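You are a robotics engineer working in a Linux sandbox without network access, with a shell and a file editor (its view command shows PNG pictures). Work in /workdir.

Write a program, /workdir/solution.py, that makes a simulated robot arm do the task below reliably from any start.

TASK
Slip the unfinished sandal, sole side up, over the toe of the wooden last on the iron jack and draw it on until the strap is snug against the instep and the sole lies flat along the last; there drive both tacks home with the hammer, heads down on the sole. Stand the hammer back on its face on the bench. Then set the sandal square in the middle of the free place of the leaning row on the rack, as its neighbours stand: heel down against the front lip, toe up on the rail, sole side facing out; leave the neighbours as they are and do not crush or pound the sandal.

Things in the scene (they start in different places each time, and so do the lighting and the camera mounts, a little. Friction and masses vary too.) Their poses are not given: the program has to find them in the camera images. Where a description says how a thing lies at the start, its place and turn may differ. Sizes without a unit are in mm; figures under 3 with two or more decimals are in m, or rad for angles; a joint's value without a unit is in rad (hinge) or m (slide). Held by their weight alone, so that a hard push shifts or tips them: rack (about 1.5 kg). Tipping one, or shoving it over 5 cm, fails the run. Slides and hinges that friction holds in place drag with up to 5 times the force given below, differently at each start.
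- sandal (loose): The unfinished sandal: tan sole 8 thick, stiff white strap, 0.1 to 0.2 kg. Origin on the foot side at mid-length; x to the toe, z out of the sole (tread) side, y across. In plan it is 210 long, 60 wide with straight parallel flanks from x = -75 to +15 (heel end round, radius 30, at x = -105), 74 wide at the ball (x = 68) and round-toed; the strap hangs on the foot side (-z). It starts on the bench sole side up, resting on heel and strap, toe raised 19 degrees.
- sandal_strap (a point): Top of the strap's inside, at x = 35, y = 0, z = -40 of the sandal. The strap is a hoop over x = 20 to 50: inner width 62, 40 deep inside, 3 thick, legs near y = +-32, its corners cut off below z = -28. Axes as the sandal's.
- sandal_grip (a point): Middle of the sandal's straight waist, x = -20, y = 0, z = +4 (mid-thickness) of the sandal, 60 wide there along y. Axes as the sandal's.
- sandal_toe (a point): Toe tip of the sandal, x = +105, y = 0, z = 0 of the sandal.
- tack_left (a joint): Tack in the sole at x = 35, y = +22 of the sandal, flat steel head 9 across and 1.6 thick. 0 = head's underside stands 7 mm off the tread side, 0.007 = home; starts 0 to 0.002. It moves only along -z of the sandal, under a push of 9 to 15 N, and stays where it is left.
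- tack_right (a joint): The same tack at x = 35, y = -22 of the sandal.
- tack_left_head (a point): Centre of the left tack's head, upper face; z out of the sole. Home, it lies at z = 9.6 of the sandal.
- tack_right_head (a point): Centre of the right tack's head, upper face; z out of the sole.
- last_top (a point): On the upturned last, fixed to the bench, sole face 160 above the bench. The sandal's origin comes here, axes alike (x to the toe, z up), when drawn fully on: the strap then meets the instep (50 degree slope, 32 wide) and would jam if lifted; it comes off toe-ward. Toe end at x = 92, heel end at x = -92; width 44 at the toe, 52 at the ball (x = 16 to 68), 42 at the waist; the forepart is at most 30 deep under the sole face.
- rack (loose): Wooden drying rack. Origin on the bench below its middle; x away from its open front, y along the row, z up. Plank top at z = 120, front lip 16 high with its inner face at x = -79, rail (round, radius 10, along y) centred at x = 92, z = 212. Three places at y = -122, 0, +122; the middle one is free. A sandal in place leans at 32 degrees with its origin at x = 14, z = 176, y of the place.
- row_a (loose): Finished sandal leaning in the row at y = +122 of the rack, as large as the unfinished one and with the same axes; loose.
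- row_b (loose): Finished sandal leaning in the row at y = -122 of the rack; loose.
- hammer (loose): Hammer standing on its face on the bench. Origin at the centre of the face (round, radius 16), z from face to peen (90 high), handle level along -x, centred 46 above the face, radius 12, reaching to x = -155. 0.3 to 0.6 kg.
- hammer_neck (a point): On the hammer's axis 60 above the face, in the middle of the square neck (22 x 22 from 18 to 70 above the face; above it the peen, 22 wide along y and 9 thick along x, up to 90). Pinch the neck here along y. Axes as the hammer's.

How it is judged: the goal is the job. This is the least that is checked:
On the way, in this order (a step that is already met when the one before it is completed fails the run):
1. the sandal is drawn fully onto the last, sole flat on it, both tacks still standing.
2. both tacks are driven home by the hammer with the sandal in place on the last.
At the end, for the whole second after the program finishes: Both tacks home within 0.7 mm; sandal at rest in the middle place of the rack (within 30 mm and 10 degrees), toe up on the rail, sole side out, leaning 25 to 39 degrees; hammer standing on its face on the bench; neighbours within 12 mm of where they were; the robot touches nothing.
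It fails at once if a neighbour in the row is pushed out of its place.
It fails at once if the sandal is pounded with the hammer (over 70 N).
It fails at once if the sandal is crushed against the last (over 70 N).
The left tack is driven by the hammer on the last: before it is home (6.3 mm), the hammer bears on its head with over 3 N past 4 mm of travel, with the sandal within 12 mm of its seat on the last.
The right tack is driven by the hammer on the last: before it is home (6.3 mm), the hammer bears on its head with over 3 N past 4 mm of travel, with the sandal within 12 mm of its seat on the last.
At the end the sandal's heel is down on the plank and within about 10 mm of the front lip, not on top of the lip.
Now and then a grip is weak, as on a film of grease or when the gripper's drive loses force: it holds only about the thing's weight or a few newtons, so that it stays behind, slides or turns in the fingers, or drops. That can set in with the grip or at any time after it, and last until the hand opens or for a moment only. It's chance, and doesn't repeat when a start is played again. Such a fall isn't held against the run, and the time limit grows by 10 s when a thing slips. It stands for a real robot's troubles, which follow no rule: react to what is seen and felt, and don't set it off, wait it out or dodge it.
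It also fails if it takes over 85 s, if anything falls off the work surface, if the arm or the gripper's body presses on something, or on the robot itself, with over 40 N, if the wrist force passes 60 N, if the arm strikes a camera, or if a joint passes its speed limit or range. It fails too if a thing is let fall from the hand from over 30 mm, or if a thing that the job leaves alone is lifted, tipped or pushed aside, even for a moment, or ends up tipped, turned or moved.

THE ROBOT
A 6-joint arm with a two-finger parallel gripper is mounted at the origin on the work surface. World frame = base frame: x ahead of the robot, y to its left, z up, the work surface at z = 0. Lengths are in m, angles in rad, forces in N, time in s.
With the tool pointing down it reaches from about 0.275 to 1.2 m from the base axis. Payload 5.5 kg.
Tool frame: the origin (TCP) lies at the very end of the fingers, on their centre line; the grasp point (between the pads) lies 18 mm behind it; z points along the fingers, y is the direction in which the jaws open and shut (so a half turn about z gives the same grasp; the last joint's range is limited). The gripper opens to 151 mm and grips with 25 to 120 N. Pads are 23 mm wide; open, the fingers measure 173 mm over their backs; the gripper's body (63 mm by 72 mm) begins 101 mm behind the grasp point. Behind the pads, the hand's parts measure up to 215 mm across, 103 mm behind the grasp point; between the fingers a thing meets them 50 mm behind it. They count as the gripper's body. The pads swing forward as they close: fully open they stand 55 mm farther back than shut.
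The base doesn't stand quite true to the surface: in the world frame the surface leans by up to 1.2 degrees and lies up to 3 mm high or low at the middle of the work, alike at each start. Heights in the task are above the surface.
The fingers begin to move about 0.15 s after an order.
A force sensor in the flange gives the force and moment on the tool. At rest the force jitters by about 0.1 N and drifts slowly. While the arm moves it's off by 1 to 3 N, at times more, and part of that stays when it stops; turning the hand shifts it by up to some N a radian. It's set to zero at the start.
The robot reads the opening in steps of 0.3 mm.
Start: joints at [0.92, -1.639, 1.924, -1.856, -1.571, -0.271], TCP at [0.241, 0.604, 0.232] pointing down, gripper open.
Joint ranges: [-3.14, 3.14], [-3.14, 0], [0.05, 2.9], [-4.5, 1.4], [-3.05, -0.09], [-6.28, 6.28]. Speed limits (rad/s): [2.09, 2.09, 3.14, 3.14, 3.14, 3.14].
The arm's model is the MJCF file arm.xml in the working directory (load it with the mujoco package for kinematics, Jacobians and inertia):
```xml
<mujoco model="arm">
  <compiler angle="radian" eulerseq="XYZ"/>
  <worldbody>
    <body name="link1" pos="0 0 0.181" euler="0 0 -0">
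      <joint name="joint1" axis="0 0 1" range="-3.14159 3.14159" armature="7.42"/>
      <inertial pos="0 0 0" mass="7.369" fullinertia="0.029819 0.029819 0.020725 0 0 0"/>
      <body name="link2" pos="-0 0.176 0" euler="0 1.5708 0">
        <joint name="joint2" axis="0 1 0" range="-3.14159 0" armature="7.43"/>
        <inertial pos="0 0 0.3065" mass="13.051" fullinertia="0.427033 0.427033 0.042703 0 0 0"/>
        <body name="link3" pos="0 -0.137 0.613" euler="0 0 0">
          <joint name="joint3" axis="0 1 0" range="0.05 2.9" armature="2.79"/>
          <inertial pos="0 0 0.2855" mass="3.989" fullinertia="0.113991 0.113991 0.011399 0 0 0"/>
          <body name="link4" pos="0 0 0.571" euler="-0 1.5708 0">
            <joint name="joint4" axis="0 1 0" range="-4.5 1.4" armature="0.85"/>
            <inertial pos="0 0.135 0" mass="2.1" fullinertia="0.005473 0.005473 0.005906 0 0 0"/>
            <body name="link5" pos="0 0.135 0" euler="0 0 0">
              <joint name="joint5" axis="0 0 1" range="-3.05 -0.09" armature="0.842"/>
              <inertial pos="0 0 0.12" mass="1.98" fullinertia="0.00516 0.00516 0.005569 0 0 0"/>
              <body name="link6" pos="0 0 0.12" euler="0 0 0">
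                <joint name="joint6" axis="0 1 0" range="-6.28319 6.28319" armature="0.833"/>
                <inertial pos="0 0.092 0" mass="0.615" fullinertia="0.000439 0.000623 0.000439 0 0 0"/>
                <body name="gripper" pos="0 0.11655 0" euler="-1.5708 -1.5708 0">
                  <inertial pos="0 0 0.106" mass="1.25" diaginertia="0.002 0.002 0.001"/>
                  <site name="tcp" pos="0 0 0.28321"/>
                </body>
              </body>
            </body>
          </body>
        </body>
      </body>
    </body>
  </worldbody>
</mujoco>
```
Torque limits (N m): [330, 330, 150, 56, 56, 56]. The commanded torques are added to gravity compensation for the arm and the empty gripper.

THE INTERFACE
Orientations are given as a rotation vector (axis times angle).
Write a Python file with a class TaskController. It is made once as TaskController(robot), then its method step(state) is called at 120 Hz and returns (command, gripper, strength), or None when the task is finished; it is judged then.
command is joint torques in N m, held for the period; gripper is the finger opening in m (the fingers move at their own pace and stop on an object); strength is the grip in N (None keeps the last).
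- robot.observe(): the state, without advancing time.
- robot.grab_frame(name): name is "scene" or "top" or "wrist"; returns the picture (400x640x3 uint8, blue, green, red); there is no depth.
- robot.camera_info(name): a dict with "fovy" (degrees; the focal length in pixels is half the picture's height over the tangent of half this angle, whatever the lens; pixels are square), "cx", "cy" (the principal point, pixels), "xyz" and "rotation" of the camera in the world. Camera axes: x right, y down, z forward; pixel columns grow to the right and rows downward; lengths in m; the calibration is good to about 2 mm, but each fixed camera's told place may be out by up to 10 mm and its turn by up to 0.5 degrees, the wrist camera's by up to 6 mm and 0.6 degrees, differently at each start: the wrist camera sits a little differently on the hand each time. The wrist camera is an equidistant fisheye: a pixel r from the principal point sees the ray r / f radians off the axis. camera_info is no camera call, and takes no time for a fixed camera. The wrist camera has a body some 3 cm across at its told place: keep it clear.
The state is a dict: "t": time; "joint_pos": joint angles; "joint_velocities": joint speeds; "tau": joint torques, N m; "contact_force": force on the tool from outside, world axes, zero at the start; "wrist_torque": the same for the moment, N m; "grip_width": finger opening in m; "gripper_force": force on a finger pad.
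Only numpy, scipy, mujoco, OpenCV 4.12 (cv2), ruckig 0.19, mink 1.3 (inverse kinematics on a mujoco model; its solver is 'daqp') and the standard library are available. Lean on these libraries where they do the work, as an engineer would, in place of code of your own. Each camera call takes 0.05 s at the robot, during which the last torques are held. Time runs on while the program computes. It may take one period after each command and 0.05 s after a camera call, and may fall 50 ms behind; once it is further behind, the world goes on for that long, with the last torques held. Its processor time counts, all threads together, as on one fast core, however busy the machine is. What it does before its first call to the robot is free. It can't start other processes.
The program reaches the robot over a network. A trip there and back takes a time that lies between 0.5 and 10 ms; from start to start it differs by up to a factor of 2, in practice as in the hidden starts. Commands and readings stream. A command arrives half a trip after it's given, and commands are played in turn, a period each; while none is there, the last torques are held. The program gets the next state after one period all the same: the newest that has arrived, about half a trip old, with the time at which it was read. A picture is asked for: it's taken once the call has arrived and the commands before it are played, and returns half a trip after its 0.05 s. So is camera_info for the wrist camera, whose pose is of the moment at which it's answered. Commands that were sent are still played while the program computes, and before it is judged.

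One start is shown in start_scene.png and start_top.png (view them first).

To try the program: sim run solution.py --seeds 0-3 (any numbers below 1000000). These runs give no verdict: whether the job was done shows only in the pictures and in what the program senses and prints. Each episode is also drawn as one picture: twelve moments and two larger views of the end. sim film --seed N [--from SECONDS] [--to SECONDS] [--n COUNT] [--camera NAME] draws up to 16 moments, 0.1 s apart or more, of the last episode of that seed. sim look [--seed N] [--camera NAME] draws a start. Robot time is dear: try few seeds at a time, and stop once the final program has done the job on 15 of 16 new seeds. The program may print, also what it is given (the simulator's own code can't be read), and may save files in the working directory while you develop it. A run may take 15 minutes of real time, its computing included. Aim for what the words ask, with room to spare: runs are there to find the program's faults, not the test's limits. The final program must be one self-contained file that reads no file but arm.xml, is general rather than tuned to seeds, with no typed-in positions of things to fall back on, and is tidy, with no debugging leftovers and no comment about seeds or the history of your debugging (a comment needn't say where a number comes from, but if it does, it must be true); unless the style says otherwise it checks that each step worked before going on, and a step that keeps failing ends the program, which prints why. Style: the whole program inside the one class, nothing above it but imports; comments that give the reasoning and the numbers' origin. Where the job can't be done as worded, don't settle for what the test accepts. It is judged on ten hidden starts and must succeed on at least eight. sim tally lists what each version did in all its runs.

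View /workdir/start_scene.png

View /workdir/start_top.png

```bash
cd /workdir; ls -la; cat arm.xml; sim --help; nproc; python3 -c "import cv2,mujoco,scipy;print(cv2.__version__,mujoco.__version__,scipy.__version__)"; pip list 2>/dev/null
```

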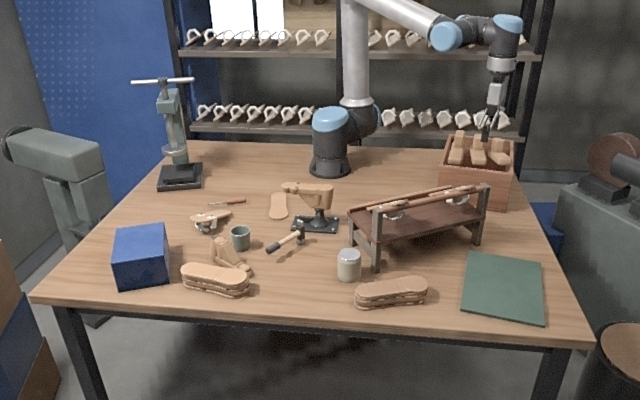

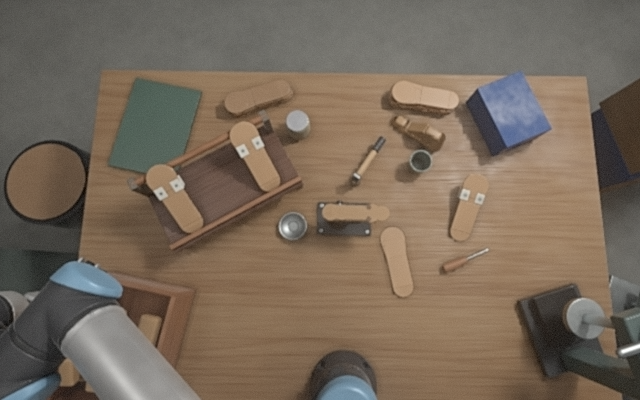

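```text
total 728
drwxr-xr-x  3 agent agent   4096 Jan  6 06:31 .
drwxr-xr-x 23 root  root    4096 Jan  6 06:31 ..
-rw-r--r--  1 agent agent   1917 Jan  1  1970 arm.xml
drwxr-xr-x  2 agent agent   4096 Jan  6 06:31 pics
-rw-r--r--  1 agent agent 375571 Jan  1  1970 start_scene.png
-rw-r--r--  1 agent agent 351144 Jan  1  1970 start_top.png
<mujoco model="arm">
  <compiler angle="radian" eulerseq="XYZ"/>
  <worldbody>
    <body name="link1" pos="0 0 0.181" euler="0 0 -0">
      <joint name="joint1" axis="0 0 1" range="-3.14159 3.14159" armature="7.42"/>
      <inertial pos="0 0 0" mass="7.369" fullinertia="0.029819 0.029819 0.020725 0 0 0"/>
      <body name="link2" pos="-0 0.176 0" euler="0 1.5708 0">
        <joint name="joint2" axis="0 1 0" range="-3.14159 0" armature="7.43"/>
        <inertial pos="0 0 0.3065" mass="13.051" fullinertia="0.427033 0.427033 0.042703 0 0 0"/>
        <body name="link3" pos="0 -0.137 0.613" euler="0 0 0">
          <joint name="joint3" axis="0 1 0" range="0.05 2.9" armature="2.79"/>
          <inertial pos="0 0 0.2855" mass="3.989" fullinertia="0.113991 0.113991 0.011399 0 0 0"/>
          <body name="link4" pos="0 0 0.571" euler="-0 1.5708 0">
            <joint name="joint4" axis="0 1 0" range="-4.5 1.4" armature="0.85"/>
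            <inertial pos="0 0.135 0" mass="2.1" fullinertia="0.005473 0.005473 0.005906 0 0 0"/>
            <body name="link5" pos="0 0.135 0" euler="0 0 0">
              <joint name="joint5" axis="0 0 1" range="-3.05 -0.09" armature="0.842"/>
              <inertial pos="0 0 0.12" mass="1.98" fullinertia="0.00516 0.00516 0.005569 0 0 0"/>
              <body name="link6" pos="0 0 0.12" euler="0 0 0">
                <joint name="joint6" axis="0 1 0" range="-6.28319 6.28319" armature="0.833"/>
                <inertial pos="0 0.092 0" mass="0.615" fullinertia="0.000439 0.000623 0.000439 0 0 0"/>
                <body name="gripper" pos="0 0.11655 0" euler="-1.5708 -1.5708 0">
                  <inertial pos="0 0 0.106" mass="1.25" diaginertia="0.002 0.002 0.001"/>
                  <site name="tcp" pos="0 0 0.28321"/>
                </body>
              </body>
            </body>
          </body>
        </body>
      </body>
    </body>
  </worldbody>
</mujoco>usage: sim [-h] {run,look,film,tally} ...

positional arguments:
  {run,look,film,tally}

options:
  -h, --help            show this help message and exit
4
4.12.0 3.10.0 1.16.1
```

```bash
cd /workdir; sim run --help; sim look --help; sim film --help; sim tally; ls pics; for s in 1 2 3; do sim look --seed $s --camera top; done; sim look --seed 1 --camera wrist; ls pics
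```

```text
usage: sim run [-h] [--seeds SEEDS] [--film] program

positional arguments:
  program

options:
  -h, --help     show this help message and exit
  --seeds SEEDS
  --film
usage: sim look [-h] [--seed SEED] [--camera CAMERA]

options:
  -h, --help       show this help message and exit
  --seed SEED
  --camera CAMERA
usage: sim film [-h] [--seed SEED] [--from START] [--to STOP] [--n N]
                [--camera CAMERA]

options:
  -h, --help       show this help message and exit
  --seed SEED
  --from START
  --to STOP
  --n N
  --camera CAMERA
no runs yet
picture: /workdir/pics/look_1.png
picture: /workdir/pics/look_2.png
picture: /workdir/pics/look_3.png
picture: /workdir/pics/look_4.png
look_1.png
look_2.png
look_3.png
look_4.png
```

View /workdir/pics/look_1.png

View /workdir/pics/look_2.png

View /workdir/pics/look_3.png

View /workdir/pics/look_4.png

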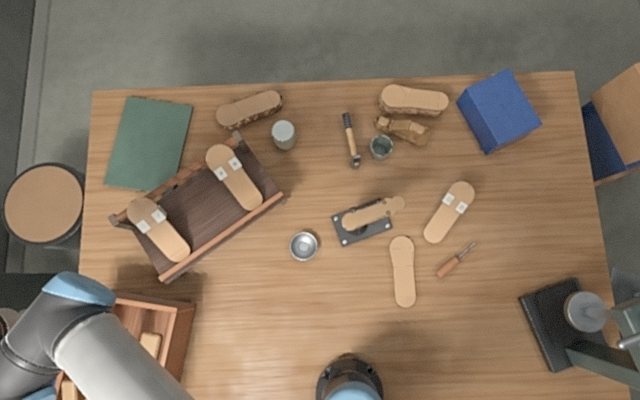

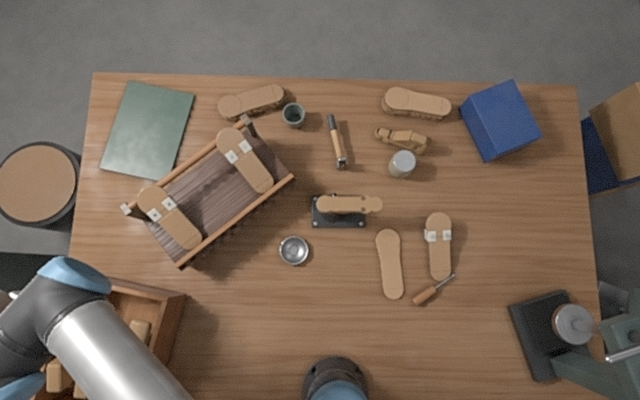

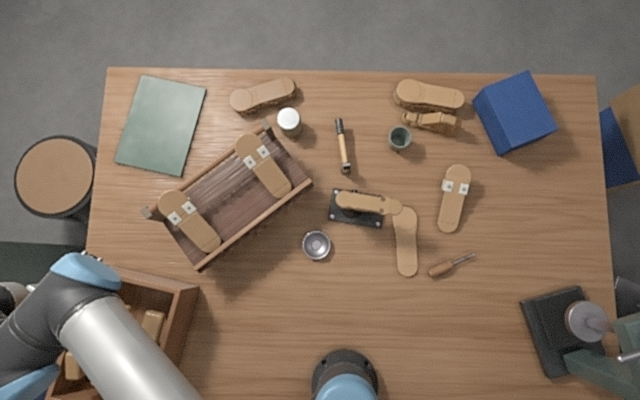

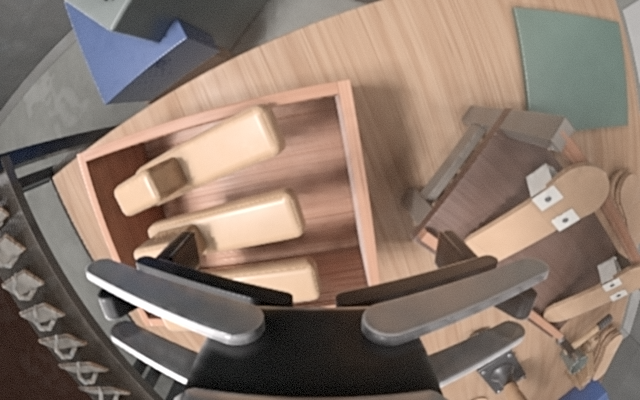

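```bash
cd /workdir; mkdir -p dev data; cat > dev/p0.py <<'E'
import numpy as np, mujoco, cv2, pickle, time
class TaskController:
    def __init__(s, robot):
        s.r=robot; s.n=0
        print(robot.observe())
        d={}
        for c in ('scene','top','wrist'):
            i=robot.camera_info(c); print(c,i, robot.observe()['t']); d[c]=(i,robot.grab_frame(c)); print(robot.observe()['t'])
        d['st']=robot.observe()
        pickle.dump(d,open('/workdir/data/p0.pkl','wb'))
    def step(s,st):
        s.n+=1
        if s.n%10==0: print(st['t'],np.round(st['joint_pos'],5),np.round(st['joint_velocities'],4),np.round(st['tau'],2),st['grip_width'],st['gripper_force'])
        if s.n>60: return None
        return np.zeros(6),0.08,40
E
sim run dev/p0.py --seeds 0; ls data pics
```

```text
seed 0: ran (1.96 s)
  peaks (forces smoothed over 0.04 s; joint_speed as a share of its limit): {'wrist_N': 0.52, 'joint_speed': 0.0}
  printed:
    {'t': 0.0, 'joint_pos': array([ 0.91998262, -1.63832543,  1.9251652 , -1.85599175, -1.57080298,
           -0.27101962]), 'joint_velocities': array([ 1.42313315e-03, -8.24566991e-04, -2.87399847e-03, -1.19109215e-03,
           -2.37224683e-03, -9.19864668e-05]), 'tau': array([ 1.10313291e+00, -4.15832648e+01, -4.69431334e+01, -4.50006818e+00,
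            4.26792786e-02,  8.82669184e-03]), 'contact_force': array([0., 0., 0.]), 'wrist_torque': array([-5.78733315e-05, -8.14296264e-04,  4.92576279e-04]), 'gripper_force': 0.0, 'grip_width': 0.150876}
    scene {'fovy': 44.18542039885371, 'cx': 316.67847205716197, 'cy': 206.74000669134617, 'xyz': array([1.94945604, 0.21037446, 0.98274719]), 'rotation': array([-1.5056609 , -1.71591606,  0.95581002])} 0.0
    0.05
    top {'fovy': 51.682461885899514, 'cx': 330.27986204531123, 'cy': 189.86427449750002, 'xyz': array([0.32264518, 0.02258988, 1.23950548]), 'rotation': array([-2.09993857,  2.12150857, -0.22293733])} 0.05
    0.1083
    wrist {'fovy': 65.70646984690485, 'cx': 321.04164342868376, 'cy': 200.14784856624127, 'xyz': array([0.26908456, 0.68028463, 0.45353131]), 'rotation': array([ 2.78103227, -0.53380157, -0.08432627])} 0.1083
    0.1583
    0.2333 [ 0.91999 -1.63831  1.92515 -1.856   -1.5708  -0.27101] [ 0.0003  0.0001  0.0018 -0.0005  0.002  -0.0015] [ 1.100e+00 -4.162e+01 -4.699e+01 -4.490e+00  4.000e-02  4.000e-02] 0.150876 0.0
    0.3167 [ 0.92    -1.63833  1.92513 -1.856   -1.57078 -0.271  ] [ 0.0016  0.0012 -0.0014  0.0006  0.0006 -0.0017] [ 1.110e+00 -4.156e+01 -4.683e+01 -4.440e+00  4.000e-02  1.000e-02] 0.150282 0.0
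    0.4 [ 0.92    -1.63833  1.92502 -1.8561  -1.57079 -0.27099] [ 0.001   0.0011  0.0011 -0.0014 -0.0002  0.0013] [ 1.070e+00 -4.158e+01 -4.693e+01 -4.470e+00  6.000e-02  1.000e-02] 0.14166900000000002 0.0
    0.4833 [ 0.92    -1.63837  1.92491 -1.85618 -1.57077 -0.27098] [-0.0012  0.0004 -0.0002 -0.0008  0.0001 -0.001 ] [ 1.060e+00 -4.163e+01 -4.696e+01 -4.490e+00  7.000e-02 -1.000e-02] 0.13068 0.0
    0.5667 [ 0.91999 -1.63837  1.92481 -1.85624 -1.57075 -0.271  ] [ 0.001  -0.0014  0.0008  0.0009 -0.0009 -0.0035] [ 1.090e+00 -4.165e+01 -4.696e+01 -4.450e+00  5.000e-02  1.000e-02] 0.117315 0.0
    0.65 [ 0.92    -1.63838  1.92474 -1.8563  -1.57074 -0.271  ] [-0.0002 -0.0014 -0.0006 -0.0023  0.0005 -0.0005] [ 1.070e+00 -4.163e+01 -4.700e+01 -4.500e+00  4.000e-02  0.000e+00] 0.101574 0.0
seed 0 drawn, picture: /workdir/pics/film_1_0.png
1 run
data:
p0.pkl

pics:
film_1_0.png
look_1.png
look_2.png
look_3.png
look_4.png
```

View /workdir/pics/film_1_0.png

```bash
cd /workdir; cat > dev/a0.py <<'E'
import numpy as np, mujoco, pickle, cv2
from scipy.spatial.transform import Rotation as Ro
np.set_printoptions(precision=4,suppress=True)
d=pickle.load(open('data/p0.pkl','rb'))
m=mujoco.MjModel.from_xml_path('arm.xml'); D=mujoco.MjData(m)
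D.qpos[:]=d['st']['joint_pos']; mujoco.mj_forward(m,D)
p=D.site_xpos[0]; R=D.site_xmat[0].reshape(3,3); print(p,R, D.qfrc_bias)
i=d['wrist'][0]; Rc=Ro.from_rotvec(i['rotation']).as_matrix()
print(R.T@(i['xyz']-p), R.T@Rc)
i=d['top'][0]; Rc=Ro.from_rotvec(i['rotation']).as_matrix(); f=200/np.tan(np.radians(i['fovy']/2))
for n,u,v,z in [('sandal',470,205,.03),('last',355,213,.16),('hammer',356,180,.06),('rowa',175,197,.18),('rowb',255,157,.18),('box',190,290,.15),('press',590,320,.3)]:
    r=Rc@[(u-i['cx'])/f,(v-i['cy'])/f,1]; print(n,i['xyz']+r*(z-i['xyz'][2])/r[2])
cv2.imwrite('pics/t.png',cv2.resize(d['top'][1][60:320,100:540],None,fx=3,fy=3,interpolation=cv2.INTER_CUBIC))
cv2.imwrite('pics/s.png',cv2.resize(d['scene'][1][150:320,160:520],None,fx=4,fy=4,interpolation=cv2.INTER_CUBIC))
E
python3 dev/a0.py
```

View /workdir/pics/t.png

View /workdir/pics/s.png

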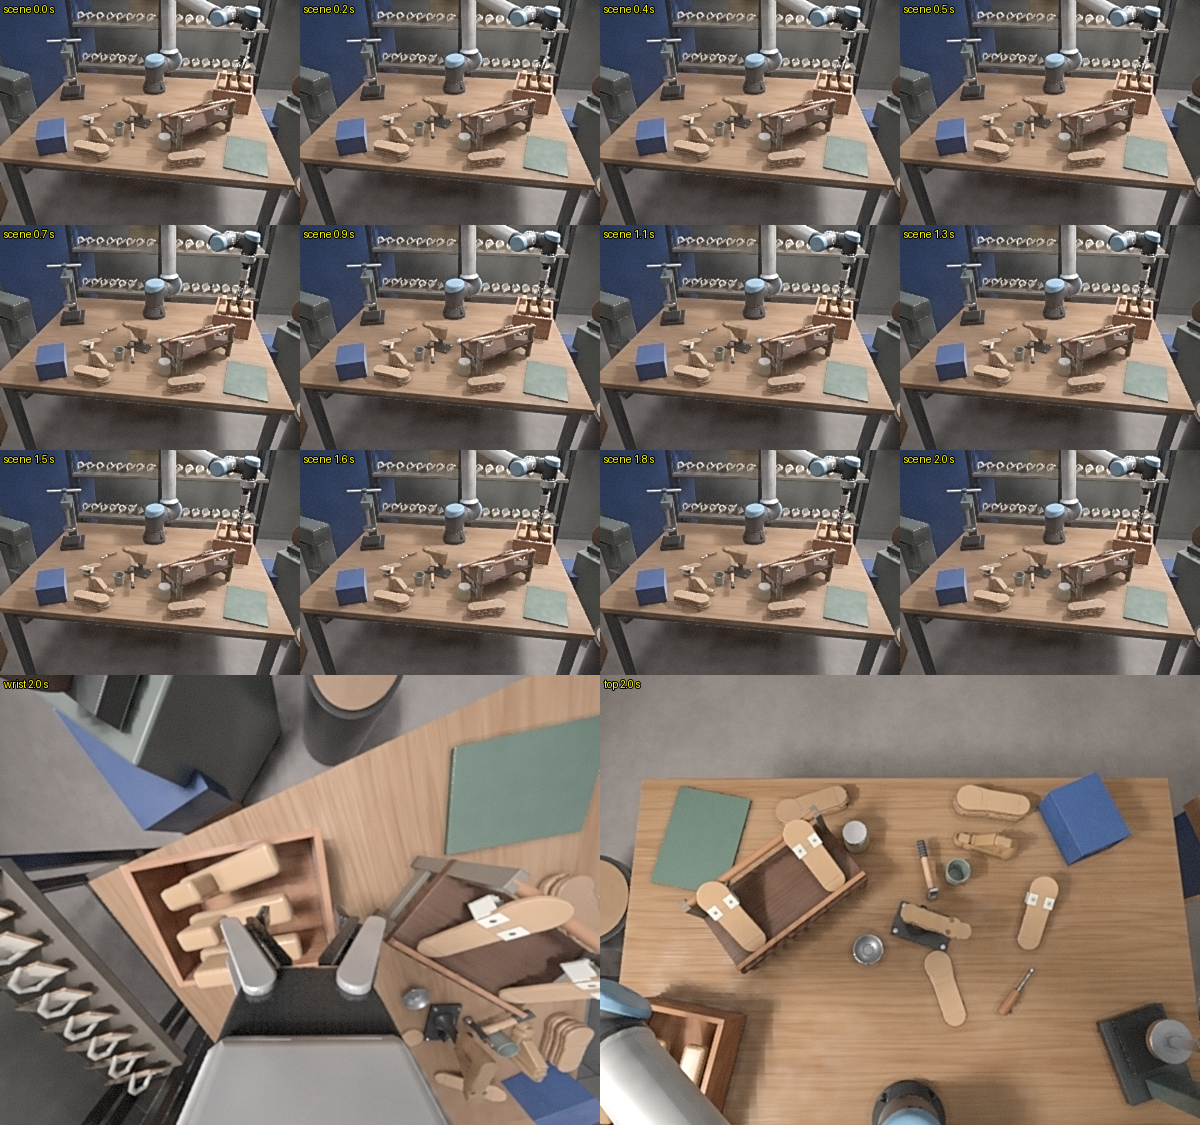

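```text
[0.2406 0.6032 0.2311] [[ 0.3708  0.9287 -0.001 ]
 [ 0.9287 -0.3708 -0.0013]
 [-0.0016 -0.0004 -1.    ]] [  0.     -40.4981 -47.1775  -4.521    0.       0.    ]
[ 0.0818 -0.0022 -0.2225] [[ 0.0006 -0.9515 -0.3076]
 [ 1.      0.0004  0.0007]
 [-0.0006 -0.3076  0.9515]]
sandal [ 0.5304 -0.3937  0.03  ]
last [ 0.4897 -0.0436  0.16  ]
hammer [ 0.603  -0.0549  0.06  ]
rowa [0.5337 0.4272 0.18  ]
rowb [0.6404 0.2211 0.18  ]
box [0.2961 0.3836 0.15  ]
press [ 0.2273 -0.5416  0.3   ]
```

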